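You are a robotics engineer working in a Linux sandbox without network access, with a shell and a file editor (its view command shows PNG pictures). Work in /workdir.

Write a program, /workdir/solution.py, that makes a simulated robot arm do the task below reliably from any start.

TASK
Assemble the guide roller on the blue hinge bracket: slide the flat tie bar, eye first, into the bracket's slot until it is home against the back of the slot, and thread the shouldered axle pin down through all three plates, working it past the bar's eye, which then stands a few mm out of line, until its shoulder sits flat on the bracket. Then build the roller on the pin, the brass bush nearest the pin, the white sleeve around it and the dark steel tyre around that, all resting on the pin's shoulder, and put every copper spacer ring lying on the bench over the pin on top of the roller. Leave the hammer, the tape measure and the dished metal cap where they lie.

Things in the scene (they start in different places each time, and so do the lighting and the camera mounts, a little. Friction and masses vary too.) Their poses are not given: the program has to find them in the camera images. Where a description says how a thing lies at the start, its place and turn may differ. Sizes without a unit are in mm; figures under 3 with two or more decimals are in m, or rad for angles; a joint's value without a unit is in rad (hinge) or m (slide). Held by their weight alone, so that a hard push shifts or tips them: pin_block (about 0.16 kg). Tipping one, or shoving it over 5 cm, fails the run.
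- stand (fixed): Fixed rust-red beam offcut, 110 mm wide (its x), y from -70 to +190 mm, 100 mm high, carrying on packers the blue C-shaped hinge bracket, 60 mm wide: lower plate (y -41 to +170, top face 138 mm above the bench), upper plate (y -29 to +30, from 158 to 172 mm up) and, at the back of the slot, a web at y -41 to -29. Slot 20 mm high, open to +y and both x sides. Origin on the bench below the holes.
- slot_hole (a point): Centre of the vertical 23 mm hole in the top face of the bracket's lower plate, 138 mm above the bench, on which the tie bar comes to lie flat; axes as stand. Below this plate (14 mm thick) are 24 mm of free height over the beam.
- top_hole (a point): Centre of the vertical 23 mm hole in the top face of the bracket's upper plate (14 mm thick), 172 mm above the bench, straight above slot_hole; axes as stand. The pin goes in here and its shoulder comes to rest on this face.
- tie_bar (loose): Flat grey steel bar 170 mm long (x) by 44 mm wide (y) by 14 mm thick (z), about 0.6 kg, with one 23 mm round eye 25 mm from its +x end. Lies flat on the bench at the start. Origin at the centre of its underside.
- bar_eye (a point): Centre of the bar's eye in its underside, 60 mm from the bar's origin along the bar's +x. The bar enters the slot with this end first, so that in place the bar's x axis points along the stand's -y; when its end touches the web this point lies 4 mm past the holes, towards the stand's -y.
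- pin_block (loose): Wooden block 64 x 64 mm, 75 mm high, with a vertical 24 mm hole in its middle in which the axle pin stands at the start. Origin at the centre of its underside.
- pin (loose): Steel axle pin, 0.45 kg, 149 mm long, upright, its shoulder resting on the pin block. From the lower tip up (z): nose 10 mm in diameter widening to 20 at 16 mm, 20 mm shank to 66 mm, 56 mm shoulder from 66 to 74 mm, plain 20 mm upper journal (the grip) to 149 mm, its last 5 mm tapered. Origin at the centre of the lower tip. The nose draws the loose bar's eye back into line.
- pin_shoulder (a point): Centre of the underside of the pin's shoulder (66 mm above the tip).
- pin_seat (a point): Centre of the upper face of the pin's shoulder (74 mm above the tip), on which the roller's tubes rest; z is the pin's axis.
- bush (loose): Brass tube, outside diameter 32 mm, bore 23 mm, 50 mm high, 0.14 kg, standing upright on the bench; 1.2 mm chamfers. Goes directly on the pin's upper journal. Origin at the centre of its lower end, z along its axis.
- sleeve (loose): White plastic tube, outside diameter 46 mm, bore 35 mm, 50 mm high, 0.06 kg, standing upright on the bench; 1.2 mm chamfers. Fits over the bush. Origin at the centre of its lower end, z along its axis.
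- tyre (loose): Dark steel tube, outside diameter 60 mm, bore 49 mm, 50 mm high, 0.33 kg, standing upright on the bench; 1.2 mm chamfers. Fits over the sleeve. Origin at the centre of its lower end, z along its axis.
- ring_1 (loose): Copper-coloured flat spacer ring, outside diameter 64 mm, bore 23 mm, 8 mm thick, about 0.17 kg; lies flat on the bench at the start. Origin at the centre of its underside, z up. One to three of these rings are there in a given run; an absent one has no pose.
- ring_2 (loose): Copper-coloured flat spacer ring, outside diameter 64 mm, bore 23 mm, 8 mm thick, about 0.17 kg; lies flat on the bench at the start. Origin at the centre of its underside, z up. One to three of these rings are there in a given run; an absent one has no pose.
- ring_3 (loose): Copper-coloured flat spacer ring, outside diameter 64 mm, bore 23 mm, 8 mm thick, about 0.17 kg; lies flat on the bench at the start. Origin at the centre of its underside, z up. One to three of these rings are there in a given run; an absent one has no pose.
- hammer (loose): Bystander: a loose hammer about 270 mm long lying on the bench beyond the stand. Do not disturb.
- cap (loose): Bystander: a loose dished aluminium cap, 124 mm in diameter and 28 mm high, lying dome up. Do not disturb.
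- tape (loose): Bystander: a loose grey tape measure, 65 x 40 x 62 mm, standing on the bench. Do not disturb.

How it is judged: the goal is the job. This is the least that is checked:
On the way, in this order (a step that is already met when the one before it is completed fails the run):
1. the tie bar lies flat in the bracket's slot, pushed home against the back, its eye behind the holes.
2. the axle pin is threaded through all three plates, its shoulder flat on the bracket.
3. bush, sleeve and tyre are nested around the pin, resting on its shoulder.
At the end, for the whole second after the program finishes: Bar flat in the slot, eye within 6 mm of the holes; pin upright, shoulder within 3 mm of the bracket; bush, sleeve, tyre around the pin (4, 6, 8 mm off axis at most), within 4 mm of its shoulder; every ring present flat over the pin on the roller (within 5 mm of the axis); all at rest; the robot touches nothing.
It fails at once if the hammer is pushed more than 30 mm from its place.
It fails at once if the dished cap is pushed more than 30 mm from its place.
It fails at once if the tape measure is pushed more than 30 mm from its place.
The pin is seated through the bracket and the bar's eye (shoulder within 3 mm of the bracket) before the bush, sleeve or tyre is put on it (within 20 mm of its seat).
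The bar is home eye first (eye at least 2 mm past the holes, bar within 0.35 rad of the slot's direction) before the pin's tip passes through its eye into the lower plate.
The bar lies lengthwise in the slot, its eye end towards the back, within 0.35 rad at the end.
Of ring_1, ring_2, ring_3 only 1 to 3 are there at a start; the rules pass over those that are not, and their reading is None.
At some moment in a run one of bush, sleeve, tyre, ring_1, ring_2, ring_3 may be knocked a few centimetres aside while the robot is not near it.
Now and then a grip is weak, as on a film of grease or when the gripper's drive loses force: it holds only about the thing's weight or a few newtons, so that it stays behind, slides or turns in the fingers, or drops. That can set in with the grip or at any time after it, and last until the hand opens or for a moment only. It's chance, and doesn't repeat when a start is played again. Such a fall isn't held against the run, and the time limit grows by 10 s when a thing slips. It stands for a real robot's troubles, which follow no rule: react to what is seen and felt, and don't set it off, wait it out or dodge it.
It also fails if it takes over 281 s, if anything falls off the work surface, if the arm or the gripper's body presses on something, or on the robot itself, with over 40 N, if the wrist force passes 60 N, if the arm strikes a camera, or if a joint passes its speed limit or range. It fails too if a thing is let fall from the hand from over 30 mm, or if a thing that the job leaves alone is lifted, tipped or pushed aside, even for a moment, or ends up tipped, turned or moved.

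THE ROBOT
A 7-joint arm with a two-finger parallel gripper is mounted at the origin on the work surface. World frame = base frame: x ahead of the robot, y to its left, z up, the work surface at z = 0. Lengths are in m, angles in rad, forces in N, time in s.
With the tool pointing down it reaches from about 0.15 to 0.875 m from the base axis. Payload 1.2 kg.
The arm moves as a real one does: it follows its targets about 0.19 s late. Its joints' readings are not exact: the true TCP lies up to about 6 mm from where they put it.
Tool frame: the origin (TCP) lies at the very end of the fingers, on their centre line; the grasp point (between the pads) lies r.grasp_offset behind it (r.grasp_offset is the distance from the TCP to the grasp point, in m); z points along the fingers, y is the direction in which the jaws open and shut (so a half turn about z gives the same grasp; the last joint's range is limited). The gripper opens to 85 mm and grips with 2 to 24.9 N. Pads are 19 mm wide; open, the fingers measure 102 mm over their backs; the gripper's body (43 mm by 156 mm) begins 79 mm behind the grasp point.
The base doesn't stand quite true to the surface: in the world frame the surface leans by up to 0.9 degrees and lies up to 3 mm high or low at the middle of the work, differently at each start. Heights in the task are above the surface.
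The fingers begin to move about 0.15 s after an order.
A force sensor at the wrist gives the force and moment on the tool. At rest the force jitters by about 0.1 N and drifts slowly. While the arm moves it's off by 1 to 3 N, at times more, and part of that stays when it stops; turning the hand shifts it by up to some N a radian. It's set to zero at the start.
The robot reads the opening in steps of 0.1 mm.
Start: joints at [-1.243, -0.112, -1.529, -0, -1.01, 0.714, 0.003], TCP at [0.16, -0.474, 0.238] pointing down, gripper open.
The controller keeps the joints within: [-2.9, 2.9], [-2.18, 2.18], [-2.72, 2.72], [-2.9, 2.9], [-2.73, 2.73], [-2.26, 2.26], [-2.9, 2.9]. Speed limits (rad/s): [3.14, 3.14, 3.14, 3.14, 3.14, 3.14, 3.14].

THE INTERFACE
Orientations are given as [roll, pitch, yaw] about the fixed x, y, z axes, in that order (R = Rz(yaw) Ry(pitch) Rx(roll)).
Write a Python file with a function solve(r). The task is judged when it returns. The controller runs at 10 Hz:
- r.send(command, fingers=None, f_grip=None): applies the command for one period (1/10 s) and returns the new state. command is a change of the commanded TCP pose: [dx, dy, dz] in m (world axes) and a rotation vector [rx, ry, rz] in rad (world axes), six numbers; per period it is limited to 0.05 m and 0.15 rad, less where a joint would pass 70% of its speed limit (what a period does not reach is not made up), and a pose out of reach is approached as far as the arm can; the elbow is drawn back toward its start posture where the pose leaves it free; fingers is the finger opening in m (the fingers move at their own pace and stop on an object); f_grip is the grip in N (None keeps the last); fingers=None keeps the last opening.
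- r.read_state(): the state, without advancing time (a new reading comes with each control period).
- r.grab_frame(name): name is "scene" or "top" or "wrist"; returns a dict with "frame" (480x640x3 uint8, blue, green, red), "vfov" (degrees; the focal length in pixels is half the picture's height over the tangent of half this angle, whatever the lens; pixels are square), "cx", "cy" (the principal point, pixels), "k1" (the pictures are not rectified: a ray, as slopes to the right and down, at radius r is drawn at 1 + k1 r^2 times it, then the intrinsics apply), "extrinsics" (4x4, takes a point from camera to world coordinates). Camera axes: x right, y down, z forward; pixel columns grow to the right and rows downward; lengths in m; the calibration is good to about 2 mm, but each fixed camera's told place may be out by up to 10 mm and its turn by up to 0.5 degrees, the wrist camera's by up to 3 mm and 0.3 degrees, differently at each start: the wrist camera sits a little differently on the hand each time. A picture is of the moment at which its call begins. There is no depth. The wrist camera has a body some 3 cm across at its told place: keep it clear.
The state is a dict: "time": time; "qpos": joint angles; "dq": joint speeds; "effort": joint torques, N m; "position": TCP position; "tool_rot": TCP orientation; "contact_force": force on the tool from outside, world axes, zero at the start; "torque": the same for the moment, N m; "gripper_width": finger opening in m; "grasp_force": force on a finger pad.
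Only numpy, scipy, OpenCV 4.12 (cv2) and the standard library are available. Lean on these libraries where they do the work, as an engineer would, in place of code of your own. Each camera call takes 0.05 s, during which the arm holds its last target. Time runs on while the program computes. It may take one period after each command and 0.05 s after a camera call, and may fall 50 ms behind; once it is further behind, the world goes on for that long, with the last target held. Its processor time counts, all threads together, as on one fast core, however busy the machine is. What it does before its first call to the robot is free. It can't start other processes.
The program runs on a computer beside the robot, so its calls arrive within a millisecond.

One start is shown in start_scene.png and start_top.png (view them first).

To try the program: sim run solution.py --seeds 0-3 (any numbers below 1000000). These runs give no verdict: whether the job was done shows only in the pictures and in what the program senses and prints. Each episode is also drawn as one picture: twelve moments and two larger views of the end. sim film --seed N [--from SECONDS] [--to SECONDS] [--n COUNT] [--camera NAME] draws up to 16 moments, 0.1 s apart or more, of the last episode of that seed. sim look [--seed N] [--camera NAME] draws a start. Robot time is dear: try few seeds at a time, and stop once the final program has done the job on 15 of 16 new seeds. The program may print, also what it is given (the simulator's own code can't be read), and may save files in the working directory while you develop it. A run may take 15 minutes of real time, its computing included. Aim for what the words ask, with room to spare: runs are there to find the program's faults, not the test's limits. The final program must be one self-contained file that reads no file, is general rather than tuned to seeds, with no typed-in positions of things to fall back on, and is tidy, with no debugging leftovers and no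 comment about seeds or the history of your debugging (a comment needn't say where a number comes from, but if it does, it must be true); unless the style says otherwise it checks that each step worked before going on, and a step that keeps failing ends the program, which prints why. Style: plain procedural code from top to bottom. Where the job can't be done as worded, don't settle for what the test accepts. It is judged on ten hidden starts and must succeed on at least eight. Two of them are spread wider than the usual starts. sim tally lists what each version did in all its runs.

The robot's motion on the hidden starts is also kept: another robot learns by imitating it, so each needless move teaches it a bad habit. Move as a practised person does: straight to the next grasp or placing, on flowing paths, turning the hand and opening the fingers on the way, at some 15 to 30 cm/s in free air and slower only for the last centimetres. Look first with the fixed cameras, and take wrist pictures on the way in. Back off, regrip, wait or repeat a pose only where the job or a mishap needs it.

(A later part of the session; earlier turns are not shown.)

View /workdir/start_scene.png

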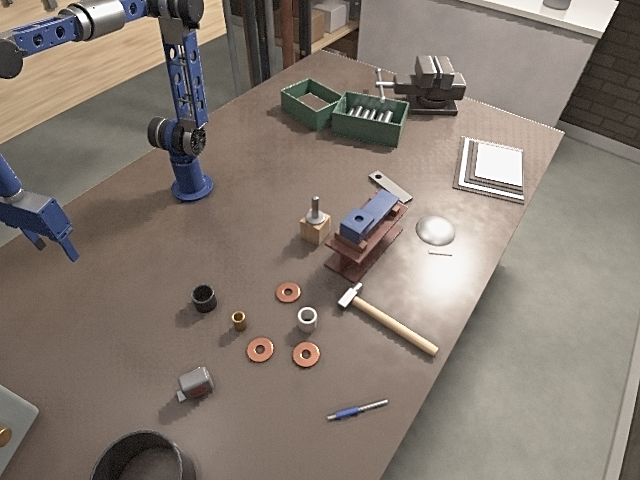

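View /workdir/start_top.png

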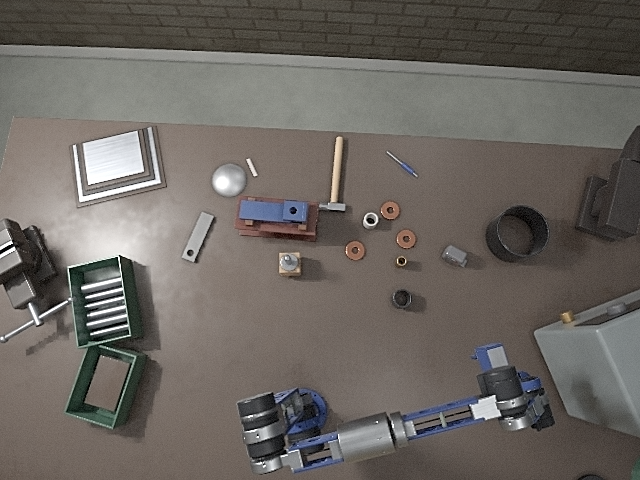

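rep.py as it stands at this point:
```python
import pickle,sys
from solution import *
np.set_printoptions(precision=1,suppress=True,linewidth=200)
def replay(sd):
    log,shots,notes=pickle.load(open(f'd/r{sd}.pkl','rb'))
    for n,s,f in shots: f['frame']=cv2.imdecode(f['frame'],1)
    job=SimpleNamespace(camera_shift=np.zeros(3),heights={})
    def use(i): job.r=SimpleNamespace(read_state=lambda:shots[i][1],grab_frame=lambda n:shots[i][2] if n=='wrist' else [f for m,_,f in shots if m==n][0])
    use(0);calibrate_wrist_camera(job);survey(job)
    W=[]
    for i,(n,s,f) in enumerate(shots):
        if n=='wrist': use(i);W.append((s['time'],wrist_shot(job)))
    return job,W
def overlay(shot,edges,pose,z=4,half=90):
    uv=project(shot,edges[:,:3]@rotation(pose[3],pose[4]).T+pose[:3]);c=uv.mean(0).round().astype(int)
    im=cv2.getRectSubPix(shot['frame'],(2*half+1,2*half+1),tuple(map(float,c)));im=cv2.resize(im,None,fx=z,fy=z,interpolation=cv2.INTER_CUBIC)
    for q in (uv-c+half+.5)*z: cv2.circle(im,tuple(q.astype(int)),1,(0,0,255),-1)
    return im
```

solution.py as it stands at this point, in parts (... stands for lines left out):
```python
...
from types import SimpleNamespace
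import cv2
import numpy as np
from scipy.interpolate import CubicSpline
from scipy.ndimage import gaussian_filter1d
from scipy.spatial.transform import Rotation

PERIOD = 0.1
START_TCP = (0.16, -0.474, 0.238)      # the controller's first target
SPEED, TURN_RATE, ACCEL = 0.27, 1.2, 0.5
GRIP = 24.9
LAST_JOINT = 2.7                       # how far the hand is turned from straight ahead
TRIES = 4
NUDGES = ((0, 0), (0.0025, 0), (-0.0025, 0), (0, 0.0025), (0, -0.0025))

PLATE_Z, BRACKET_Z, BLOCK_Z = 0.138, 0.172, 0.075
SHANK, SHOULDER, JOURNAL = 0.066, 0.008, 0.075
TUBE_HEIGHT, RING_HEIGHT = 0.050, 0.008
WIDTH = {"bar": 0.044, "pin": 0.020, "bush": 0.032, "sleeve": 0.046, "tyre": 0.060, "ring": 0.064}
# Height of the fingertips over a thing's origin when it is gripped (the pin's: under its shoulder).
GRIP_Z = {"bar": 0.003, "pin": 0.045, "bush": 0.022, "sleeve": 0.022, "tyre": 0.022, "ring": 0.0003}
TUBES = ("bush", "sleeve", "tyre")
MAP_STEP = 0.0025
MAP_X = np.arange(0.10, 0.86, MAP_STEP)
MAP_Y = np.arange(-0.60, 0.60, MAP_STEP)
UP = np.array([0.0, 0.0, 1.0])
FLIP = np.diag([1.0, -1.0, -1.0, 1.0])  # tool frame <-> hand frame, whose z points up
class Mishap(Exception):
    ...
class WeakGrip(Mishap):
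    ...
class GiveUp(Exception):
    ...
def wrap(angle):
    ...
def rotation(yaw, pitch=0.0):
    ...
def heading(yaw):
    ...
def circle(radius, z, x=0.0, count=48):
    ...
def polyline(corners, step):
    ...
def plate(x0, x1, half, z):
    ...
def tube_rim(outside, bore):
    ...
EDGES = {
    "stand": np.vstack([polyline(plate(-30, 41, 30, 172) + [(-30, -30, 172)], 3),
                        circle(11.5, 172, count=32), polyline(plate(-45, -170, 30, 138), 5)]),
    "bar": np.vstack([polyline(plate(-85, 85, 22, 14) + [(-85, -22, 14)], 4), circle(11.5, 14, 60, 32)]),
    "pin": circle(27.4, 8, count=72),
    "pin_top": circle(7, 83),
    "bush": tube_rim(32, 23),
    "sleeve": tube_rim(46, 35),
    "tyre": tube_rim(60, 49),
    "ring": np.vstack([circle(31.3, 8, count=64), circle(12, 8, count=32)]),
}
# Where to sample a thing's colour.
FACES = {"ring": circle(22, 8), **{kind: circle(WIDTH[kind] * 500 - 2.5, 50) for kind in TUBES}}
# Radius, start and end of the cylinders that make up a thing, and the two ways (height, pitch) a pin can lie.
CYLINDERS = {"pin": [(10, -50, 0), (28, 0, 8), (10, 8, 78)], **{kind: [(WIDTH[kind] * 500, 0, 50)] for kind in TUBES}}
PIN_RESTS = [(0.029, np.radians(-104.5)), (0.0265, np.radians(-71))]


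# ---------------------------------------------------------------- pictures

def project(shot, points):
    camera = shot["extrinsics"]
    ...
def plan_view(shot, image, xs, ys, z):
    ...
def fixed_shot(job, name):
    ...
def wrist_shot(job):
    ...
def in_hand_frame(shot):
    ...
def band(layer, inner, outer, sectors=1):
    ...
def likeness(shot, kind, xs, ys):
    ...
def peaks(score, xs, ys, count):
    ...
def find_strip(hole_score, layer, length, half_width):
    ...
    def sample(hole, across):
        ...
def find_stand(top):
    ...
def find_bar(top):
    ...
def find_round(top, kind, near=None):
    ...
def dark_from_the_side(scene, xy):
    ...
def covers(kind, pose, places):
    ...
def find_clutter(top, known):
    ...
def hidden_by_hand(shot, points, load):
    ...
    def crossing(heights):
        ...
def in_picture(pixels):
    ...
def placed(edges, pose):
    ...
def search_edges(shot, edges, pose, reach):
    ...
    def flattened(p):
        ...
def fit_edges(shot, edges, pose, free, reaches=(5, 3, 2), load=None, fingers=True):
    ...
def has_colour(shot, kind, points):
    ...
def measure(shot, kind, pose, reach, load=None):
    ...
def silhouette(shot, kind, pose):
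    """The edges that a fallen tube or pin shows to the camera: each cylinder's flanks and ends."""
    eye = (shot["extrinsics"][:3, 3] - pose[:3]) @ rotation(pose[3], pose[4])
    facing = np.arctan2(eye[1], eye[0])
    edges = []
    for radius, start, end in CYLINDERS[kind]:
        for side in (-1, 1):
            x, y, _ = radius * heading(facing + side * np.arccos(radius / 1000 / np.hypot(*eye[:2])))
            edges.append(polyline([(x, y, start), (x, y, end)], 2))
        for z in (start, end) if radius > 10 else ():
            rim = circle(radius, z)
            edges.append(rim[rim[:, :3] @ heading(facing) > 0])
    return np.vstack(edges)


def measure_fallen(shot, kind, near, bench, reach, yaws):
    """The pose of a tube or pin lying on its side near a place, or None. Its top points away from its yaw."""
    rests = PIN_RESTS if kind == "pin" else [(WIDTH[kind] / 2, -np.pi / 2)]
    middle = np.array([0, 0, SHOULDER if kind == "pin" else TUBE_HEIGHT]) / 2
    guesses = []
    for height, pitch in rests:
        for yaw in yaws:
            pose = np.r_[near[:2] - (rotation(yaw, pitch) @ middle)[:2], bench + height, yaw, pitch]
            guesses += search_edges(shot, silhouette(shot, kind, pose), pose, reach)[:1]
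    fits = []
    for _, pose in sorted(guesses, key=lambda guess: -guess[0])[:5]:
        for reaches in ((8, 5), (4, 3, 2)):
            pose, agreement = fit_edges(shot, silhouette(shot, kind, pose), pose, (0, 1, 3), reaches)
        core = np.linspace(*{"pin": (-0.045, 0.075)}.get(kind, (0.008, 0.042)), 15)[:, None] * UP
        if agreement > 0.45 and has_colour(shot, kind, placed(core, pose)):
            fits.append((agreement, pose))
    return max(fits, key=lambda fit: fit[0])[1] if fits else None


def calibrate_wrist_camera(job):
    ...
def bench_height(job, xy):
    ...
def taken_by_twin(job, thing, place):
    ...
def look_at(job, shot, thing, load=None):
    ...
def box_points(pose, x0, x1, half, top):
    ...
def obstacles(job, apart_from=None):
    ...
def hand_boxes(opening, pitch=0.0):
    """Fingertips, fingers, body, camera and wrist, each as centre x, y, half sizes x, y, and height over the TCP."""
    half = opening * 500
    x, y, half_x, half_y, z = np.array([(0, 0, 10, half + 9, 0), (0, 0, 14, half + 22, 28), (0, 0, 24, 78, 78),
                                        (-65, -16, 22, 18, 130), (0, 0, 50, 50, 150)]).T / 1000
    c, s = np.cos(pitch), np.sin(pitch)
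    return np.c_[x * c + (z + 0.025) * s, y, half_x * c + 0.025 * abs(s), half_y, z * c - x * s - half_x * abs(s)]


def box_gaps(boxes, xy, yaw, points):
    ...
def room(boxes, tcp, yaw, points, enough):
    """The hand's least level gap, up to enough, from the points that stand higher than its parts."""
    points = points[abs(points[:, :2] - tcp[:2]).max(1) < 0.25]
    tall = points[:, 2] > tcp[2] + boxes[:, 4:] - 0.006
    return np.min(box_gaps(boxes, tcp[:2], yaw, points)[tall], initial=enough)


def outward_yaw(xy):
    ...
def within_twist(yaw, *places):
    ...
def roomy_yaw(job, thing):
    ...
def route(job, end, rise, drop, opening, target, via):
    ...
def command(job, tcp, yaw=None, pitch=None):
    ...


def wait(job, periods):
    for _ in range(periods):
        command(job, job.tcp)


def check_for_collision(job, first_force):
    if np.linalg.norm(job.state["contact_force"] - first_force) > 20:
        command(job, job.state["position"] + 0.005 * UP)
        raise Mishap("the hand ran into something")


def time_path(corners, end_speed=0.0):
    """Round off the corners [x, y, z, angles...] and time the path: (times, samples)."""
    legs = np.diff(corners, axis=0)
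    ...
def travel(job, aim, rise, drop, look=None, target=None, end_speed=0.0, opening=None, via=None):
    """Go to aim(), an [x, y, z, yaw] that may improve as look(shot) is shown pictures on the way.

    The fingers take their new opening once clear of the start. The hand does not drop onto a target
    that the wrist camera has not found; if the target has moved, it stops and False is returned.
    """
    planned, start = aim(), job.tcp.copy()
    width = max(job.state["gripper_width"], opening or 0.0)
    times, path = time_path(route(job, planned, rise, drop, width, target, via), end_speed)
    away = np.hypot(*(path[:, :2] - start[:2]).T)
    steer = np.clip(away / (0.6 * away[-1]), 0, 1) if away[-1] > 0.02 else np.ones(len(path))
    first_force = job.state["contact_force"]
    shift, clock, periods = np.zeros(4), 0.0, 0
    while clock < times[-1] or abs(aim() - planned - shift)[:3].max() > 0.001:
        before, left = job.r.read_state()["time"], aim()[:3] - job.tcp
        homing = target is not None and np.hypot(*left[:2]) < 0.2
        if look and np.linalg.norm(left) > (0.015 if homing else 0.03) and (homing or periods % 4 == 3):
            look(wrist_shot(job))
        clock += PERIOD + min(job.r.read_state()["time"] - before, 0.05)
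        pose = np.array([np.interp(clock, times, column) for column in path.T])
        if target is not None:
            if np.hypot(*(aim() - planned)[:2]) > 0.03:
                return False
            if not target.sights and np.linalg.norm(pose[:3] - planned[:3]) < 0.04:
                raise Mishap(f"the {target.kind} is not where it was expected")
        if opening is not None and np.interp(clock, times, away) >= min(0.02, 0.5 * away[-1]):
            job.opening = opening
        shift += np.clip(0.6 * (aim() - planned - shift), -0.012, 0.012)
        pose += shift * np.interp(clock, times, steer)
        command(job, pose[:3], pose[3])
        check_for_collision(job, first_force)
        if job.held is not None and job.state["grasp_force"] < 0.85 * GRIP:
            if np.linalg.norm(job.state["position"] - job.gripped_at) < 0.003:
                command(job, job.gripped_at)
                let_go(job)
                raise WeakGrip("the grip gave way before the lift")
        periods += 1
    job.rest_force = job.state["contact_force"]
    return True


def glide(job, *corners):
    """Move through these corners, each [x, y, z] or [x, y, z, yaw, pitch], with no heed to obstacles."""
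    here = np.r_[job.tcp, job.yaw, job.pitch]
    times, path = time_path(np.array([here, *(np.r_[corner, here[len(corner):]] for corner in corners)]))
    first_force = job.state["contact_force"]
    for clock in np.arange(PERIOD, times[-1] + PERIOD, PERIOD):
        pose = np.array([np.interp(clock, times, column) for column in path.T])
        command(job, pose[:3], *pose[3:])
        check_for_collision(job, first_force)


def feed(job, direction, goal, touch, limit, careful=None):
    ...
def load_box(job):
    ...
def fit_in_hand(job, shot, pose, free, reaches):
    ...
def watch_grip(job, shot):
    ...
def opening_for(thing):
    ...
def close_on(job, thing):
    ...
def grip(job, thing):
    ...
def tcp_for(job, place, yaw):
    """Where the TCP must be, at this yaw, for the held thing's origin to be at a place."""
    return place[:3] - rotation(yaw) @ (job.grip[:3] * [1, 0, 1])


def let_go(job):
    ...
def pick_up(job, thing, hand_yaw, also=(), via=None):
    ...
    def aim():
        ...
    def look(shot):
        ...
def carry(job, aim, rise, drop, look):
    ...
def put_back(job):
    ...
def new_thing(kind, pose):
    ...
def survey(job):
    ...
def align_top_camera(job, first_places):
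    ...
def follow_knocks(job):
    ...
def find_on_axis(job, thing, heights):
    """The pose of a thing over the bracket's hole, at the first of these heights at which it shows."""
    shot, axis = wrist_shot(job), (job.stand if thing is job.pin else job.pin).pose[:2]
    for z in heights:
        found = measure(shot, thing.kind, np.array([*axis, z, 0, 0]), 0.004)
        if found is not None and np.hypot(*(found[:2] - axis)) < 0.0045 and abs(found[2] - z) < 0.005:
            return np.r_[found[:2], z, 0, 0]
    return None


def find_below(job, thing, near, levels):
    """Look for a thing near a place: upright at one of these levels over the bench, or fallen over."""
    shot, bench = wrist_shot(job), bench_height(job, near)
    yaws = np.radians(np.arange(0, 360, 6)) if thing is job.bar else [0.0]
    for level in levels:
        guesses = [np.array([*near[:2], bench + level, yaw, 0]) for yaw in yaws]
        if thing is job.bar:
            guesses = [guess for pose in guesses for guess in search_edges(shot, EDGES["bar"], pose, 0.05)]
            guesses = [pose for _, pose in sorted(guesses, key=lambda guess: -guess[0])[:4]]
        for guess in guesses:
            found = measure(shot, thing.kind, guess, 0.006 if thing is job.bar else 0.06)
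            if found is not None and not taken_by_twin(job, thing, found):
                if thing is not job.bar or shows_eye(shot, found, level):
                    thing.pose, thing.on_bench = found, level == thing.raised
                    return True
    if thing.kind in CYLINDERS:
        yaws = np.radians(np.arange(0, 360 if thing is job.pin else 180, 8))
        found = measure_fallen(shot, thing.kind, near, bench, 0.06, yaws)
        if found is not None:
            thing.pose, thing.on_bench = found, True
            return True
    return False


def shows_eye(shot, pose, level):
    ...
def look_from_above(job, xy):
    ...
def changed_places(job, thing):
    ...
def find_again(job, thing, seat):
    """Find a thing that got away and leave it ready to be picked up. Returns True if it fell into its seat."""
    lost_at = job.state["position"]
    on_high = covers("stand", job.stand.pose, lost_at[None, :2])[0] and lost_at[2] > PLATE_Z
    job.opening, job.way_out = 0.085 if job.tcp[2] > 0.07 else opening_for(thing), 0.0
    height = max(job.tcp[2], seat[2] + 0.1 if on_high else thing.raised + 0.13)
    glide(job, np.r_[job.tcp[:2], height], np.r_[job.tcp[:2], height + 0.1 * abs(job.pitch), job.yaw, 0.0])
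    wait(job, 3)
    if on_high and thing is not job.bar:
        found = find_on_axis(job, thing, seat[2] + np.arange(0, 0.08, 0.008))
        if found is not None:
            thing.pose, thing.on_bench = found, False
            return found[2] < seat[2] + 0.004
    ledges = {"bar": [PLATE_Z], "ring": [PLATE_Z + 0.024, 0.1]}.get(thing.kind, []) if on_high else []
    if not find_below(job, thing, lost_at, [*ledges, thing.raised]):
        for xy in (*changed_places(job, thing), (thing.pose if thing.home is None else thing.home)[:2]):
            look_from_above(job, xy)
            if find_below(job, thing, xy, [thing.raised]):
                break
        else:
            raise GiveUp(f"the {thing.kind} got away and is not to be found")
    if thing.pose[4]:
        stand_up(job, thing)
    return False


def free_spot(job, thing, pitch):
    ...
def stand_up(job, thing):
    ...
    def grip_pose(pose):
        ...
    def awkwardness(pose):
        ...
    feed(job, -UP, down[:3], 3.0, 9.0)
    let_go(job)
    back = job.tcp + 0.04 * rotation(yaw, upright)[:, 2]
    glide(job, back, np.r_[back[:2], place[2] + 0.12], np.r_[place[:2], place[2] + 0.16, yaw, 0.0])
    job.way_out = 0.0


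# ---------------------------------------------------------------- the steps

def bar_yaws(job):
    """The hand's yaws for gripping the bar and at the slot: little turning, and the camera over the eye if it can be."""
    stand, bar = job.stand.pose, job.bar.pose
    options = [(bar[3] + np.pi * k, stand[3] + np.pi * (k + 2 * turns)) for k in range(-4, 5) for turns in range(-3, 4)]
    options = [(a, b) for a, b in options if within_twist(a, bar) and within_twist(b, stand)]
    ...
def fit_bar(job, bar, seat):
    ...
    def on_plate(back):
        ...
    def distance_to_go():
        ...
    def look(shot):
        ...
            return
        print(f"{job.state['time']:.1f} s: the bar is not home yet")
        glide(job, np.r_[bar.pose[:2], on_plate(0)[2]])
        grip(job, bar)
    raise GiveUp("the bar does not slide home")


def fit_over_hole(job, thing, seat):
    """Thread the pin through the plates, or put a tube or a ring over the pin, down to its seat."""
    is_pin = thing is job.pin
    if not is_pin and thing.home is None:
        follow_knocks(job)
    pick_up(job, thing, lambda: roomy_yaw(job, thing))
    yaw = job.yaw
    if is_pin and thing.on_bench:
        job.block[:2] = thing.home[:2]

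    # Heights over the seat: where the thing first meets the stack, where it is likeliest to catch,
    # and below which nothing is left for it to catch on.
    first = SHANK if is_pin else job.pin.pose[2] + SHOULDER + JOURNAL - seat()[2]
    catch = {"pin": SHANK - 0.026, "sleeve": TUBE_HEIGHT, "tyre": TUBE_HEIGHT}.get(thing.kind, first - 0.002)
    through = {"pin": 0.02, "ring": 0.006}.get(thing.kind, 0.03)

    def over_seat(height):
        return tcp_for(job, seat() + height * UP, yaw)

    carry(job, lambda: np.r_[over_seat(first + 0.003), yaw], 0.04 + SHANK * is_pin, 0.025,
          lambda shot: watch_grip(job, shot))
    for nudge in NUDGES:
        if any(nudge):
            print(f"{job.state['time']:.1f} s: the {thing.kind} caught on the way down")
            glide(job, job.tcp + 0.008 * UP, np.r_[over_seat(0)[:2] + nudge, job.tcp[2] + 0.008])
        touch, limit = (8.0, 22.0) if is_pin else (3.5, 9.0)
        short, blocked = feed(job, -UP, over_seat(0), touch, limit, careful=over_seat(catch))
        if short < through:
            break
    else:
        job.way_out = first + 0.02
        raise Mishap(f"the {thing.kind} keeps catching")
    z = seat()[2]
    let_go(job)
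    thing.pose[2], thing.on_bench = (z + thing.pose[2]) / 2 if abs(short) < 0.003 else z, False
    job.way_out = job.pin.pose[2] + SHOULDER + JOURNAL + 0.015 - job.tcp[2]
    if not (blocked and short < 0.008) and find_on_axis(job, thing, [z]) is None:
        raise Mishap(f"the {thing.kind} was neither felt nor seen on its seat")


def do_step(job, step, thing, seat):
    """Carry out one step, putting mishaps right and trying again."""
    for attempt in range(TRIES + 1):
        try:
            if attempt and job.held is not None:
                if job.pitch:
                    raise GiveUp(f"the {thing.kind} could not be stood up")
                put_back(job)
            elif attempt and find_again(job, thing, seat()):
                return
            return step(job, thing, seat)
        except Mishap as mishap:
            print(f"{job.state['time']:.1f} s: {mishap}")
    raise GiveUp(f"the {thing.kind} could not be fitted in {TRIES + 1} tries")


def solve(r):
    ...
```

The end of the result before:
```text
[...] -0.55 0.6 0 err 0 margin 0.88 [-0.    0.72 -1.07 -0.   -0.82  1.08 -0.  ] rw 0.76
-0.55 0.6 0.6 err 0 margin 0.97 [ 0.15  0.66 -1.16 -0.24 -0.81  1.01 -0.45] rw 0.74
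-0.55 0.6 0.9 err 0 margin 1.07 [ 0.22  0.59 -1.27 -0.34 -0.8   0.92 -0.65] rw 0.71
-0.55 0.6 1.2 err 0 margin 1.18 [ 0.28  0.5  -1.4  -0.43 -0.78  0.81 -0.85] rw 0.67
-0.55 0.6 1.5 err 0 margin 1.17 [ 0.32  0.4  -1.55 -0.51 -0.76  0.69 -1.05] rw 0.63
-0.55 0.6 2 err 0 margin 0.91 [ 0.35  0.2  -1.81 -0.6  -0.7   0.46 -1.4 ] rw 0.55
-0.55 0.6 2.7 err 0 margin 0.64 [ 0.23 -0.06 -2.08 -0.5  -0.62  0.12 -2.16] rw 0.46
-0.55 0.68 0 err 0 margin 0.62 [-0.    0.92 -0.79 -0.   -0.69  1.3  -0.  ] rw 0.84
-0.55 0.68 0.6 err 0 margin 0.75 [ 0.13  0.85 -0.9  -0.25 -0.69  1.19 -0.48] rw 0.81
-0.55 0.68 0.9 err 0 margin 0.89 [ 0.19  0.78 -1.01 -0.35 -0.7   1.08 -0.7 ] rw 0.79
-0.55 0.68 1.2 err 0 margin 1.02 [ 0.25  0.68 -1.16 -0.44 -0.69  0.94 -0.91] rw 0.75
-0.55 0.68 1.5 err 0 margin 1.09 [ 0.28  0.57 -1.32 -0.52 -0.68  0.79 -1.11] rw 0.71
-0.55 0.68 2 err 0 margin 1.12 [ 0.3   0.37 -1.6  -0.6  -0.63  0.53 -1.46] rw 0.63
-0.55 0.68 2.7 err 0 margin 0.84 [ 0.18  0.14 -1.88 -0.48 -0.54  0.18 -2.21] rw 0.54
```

```bash
cd /workdir; python3 - <<'E'
s=open('p1.py').read()
def rep(a,b):
    global s
    assert a in s,a
    s=s.replace(a,b)
a=s.index('# Radius, start and end');b=s.index('PIN_RESTS =')
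s=s[:a]+'''# The flanks (radius and height at each end) and rims (radius, height) of the things that can fall over.
FLANKS = {"pin": [(5, -66, 10, -50), (10, -50, 10, -6), (28, 0, 28, 8), (10, 14, 10, 78), (10, 78, 7, 83)],
          **{kind: [(WIDTH[kind] * 500, 0, WIDTH[kind] * 500, 50)] for kind in TUBES}}
RIMS = {"pin": [(5, -66), (28, 0), (28, 8), (7, 83)],
        **{kind: [(WIDTH[kind] * 500 - 0.5, z) for z in (0.5, 49.5)] for kind in TUBES}}
# The two ways a pin can lie, as its origin's height and its pitch.
'''+s[b:]
a=s.index('    edges = []\n    for radius, start');b=s.index('    return np.vstack(edges)')
s=s[:a]+'''    edges = []
    for r0, z0, r1, z1 in FLANKS[kind]:
        for side in (-1, 1):
            out = heading(facing + side * np.arccos(min(r0 / 1000 / np.hypot(*eye[:2]), 1.0)))
            edges.append(polyline([r0 * out + z0 * UP, r1 * out + z1 * UP], 2))
    for radius, z in RIMS[kind]:
        rim = circle(radius, z, count=int(2 * radius) + 8)
        edges.append(rim[rim[:, :3] @ heading(facing) > 0])
'''+s[b:]
rep("each cylinder's flanks and ends","its flanks and the near halves of its rims")
rep("[:5]:\n        for reaches","[:8]:\n        for reaches")
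open('p1.py','w').write(s)

s=open('p2.py').read()
rep("in CYLINDERS","in FLANKS")
rep("(-65, -16, 22, 18, 130), (0, 0, 50, 50, 150)])","(-65, -16, 22, 18, 130), *((0, 0, 50, 55, z) for z in (150, 210, 270))])")
rep(".max(1) < 0.25]",".max(1) < 0.36]")
rep('''def check_for_collision(job, first_force):
    if np.linalg.norm(job.state["contact_force"] - first_force) > 20:
        command(job, job.state["position"] + 0.005 * UP)
''','''def check_for_collision(job):
    force = job.state["contact_force"]
    if np.linalg.norm(force) > 20:
        command(job, job.state["position"] + 0.008 * force / np.linalg.norm(force))
        wait(job, 4)
''')
s=s.replace('    first_force = job.state["contact_force"]\n','').replace("check_for_collision(job, first_force)","check_for_collision(job)")
rep("place[:3] - rotation(yaw) @","place[:3] - rotation(yaw, job.pitch) @")
a=s.index('    if on_high and thing is not job.bar:');b=s.index('    ledges =')
s=s[:a]+'''    if on_high and thing is not job.bar and find_on_axis(job, thing, seat[2] + np.arange(0, 0.08, 0.008)):
        return thing.pose[2] == seat[2]
'''+s[b:]
rep('''    """The pose of a thing over the bracket's hole, at the first of these heights at which it shows."""''','''    """Look for a thing over the bracket's hole, at each of these heights in turn."""''')
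rep('''            return np.r_[found[:2], z, 0, 0]
    return None''','''            thing.pose, thing.on_bench = np.r_[found[:2], z, 0, 0], False
            return True
    return False''')
a=s.index('    if thing.pose[4]:');b=s.index('# ---------------------------------------------------------------- the steps')
s=s[:a]+'''    if not thing.pose[4]:
        return False
    stand_up(job, thing, seat)
    on_axis = thing is job.pin and find_on_axis(job, thing, seat[2] + np.arange(0, 0.08, 0.008))
    return on_axis and thing.pose[2] == seat[2]


def grip_fallen(job, thing, lean):
    """Grip a fallen tube or pin with the hand leaning towards the end that is to be its top."""
    bench, is_pin = bench_height(job, thing.pose), thing is job.pin
    middle = np.array([[0, 0, SHOULDER if is_pin else TUBE_HEIGHT]]) / 2

    def hand_pose(pose):
        tcp = placed(middle + 0.03 * is_pin * UP, pose)[0] - 0.011 * rotation(pose[3], lean)[:, 2]
        twist = np.clip(wrap(pose[3] - outward_yaw(tcp)), -2.9, 2.9)
        return np.r_[tcp[:2], max(tcp[2], bench + 0.008), outward_yaw(tcp) + twist, lean]

    def awkwardness(pose):
        hand = hand_pose(pose)
        gap = room(hand_boxes(opening_for(thing), lean), hand, hand[3], obstacles(job, thing), 0.02)
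        return abs(hand[3] - outward_yaw(hand)) - 200 * gap

    if not is_pin:
        end_for_end = np.r_[placed(2 * middle, thing.pose)[0], thing.pose[3] + np.pi, thing.pose[4]]
        thing.pose = min((thing.pose, end_for_end), key=awkwardness)
    above = hand_pose(thing.pose) + [0, 0, 0.08, 0, 0]
    travel(job, lambda: above[:4] + [0, 0, 0.06, 0], 0.0, 0.0, opening=min(opening_for(thing) + 0.01, 0.085))
    wait(job, 3)
    yaws = thing.pose[3] + np.array([-0.15, 0, 0.15])
    found = measure_fallen(wrist_shot(job), thing.kind, placed(middle, thing.pose)[0], bench, 0.02, yaws)
    if found is None:
        raise Mishap(f"the fallen {thing.kind} has rolled on")
    glide(job, hand_pose(found) + [0, 0, 0.07, 0, 0], hand_pose(found))
    job.rest_force = job.state["contact_force"]
    close_on(job, thing)
    job.grip = np.r_[(found[:3] - job.state["position"]) @ rotation(job.yaw, lean) * [1, 0, 1], 0, found[4] - lean]


def stand_up(job, thing, seat):
    """Stand a fallen tube on a free part of the bench, or a fallen pin in the bracket, by leaning the hand over."""
    is_pin = thing is job.pin
    grip_fallen(job, thing, -0.55)
    pitch, points = -job.grip[4], obstacles(job)
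    places = [seat] if is_pin else [radius * heading(bearing) for radius in np.arange(0.40, 0.62, 0.05)
                                    for bearing in np.arange(-0.8, 0.8, 0.1)]

    def cost(option):
        place, yaw = option
        gap = room(hand_boxes(0.085, pitch), place + 0.03 * is_pin * UP, yaw, points, 0.04)
        return np.hypot(*(place - job.tcp)[:2]) + 0.05 * abs(yaw - job.yaw) - 50 * gap

    # The arm can lean the hand this far only to the side, not towards its base.
    place, yaw = min(((place, outward_yaw(place) + twist) for place in places for twist in (-1.4, -1.1, 1.1, 1.4)),
                     key=cost)
    if not is_pin:
        place = place + bench_height(job, place) * UP
    down = np.r_[place - rotation(yaw, pitch) @ job.grip[:3], yaw, pitch]
    high = seat[2] + 0.15
    glide(job, np.r_[job.tcp[:2], high], np.r_[down[:2], high, yaw, pitch],
          down + [0, 0, 0.01 + SHANK * is_pin, 0, 0])
    wait(job, 2)
    job.rest_force = job.state["contact_force"]
    if is_pin:
        lower_onto_seat(job, seat)
    else:
        feed(job, -UP, down[:3], 3.0, 9.0)
        let_go(job)
    back, above = job.tcp + 0.04 * rotation(yaw, pitch)[:, 2], place[2] + 0.13
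    glide(job, back, np.r_[back[:2], above], np.r_[place[:2], above, yaw, 0.0])
    wait(job, 3)
    job.way_out = 0.0


'''+s[b:]
a=s.index('def fit_over_hole');b=s.index('def do_step')
s=s[:a]+'''def entry_height(job, seat):
    """How far over its seat the held thing is when it first meets the bracket or the pin."""
    return SHANK if job.held is job.pin else job.pin.pose[2] + SHOULDER + JOURNAL - seat[2]


def lower_onto_seat(job, seat):
    """Work the held thing down to its seat and let go. Returns whether it was felt to land there."""
    thing, entry, goal = job.held, entry_height(job, seat), tcp_for(job, seat, job.yaw)
    # Heights over the seat: where the thing is likeliest to catch, and below which it has nothing left to catch on.
    catch = {"pin": SHANK - 0.026, "sleeve": TUBE_HEIGHT, "tyre": TUBE_HEIGHT}.get(thing.kind, entry - 0.002)
    through = {"pin": 0.02, "ring": 0.006}.get(thing.kind, 0.03)
    touch, limit = (8.0, 22.0) if thing is job.pin else (3.5, 9.0)
    for nudge in NUDGES:
        if any(nudge):
            print(f"{job.state['time']:.1f} s: the {thing.kind} caught on the way down")
            glide(job, job.tcp + 0.008 * UP, np.r_[goal[:2] + nudge, job.tcp[2] + 0.008])
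        short, blocked = feed(job, -UP, goal, touch, limit, careful=goal + catch * UP)
        if short < through:
            let_go(job)
            thing.pose[2], thing.on_bench = seat[2] + short / 2 * (abs(short) < 0.003), False
            job.way_out = job.pin.pose[2] + SHOULDER + JOURNAL + 0.015 - job.tcp[2]
            return blocked and short < 0.008
    job.way_out = entry + 0.02
    raise Mishap(f"the {thing.kind} keeps catching")


def fit_over_hole(job, thing, seat):
    """Thread the pin through the plates, or put a tube or a ring over the pin, down to its seat."""
    if thing is not job.pin and thing.home is None:
        follow_knocks(job)
    pick_up(job, thing, lambda: roomy_yaw(job, thing))
    yaw, rise = job.yaw, 0.04 + SHANK * (thing is job.pin)
    over = seat() + (entry_height(job, seat()) + 0.003) * UP
    carry(job, lambda: np.r_[tcp_for(job, over, yaw), yaw], rise, 0.025, lambda shot: watch_grip(job, shot))
    if not lower_onto_seat(job, seat()) and not find_on_axis(job, thing, [seat()[2]]):
        raise Mishap(f"the {thing.kind} was neither felt nor seen on its seat")


'''+s[b:]
open('p2.py','w').write(s)
s=open('p1.py').read()
rep("NUDGES = ((0, 0), (0.0025, 0), (-0.0025, 0), (0, 0.0025), (0, -0.0025))","NUDGES = 0.003 * np.array([(0, 0), (1, 0), (-1, 0), (0, 1), (0, -1), (2, 0), (-2, 0), (0, 2), (0, -2)])")
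open('p1.py','w').write(s)
E
cat p1.py p2.py > solution.py; cat > a12.py <<'E'
from rep import *
job,W=replay(3);I=[]
for t0,near in((26.9,(.3677,-.0257)),(30.5,(.366,-.02)),(52.7,(.5136,.177)),(57.5,(.498,.168)),(77.8,(.4664,.1286)),(81.08,(.47,.129))):
    t,s=min(W,key=lambda w:abs(w[0]-t0))
    p=measure_fallen(s,'pin',np.array(near),-.005,.04,np.radians(np.arange(0,360,8)))
    E=silhouette(s,'pin',p);print(t,p*1e3,fit_edges(s,E,p,(0,1,3),(2,))[1],fit_edges(s,E,p,(0,1,2,3,4),(3,2))[0]*1e3);I.append(overlay(s,E,p,2,150))
cv2.imwrite('m.png',np.vstack([np.hstack(I[:3]),np.hstack(I[3:])]))
E
python3 a12.py
```

View /workdir/m.png

```text
26.9417 [  365.4   -18.     24.   1859.  -1823.9] 0.8227272727272728 [  365.1   -18.5    20.2  1859.7 -1816.4]
30.5167 [  366.2   -20.     24.   1855.9 -1823.9] 0.8136363636363636 [  365.9   -19.4    23.1  1856.1 -1824.6]
52.7 [  495.    166.1    24.   3878.  -1823.9] 0.5727272727272728 [  495.    165.8    21.4  3878.4 -1829.6]
57.575 [  495.5   165.7    24.   3875.9 -1823.9] 0.5909090909090909 [  496.7   167.1    23.   3867.  -1795.9]
77.9667 [  472.5   127.8    24.    379.3 -1823.9] 0.5045454545454545 [  472.5   127.6    20.1   374.1 -1822. ]
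81.075 [  464.2   127.4    21.5  3511.3 -1239.2] 0.5590909090909091 [  462.8   126.9    19.8  3511.6 -1233.4]
```

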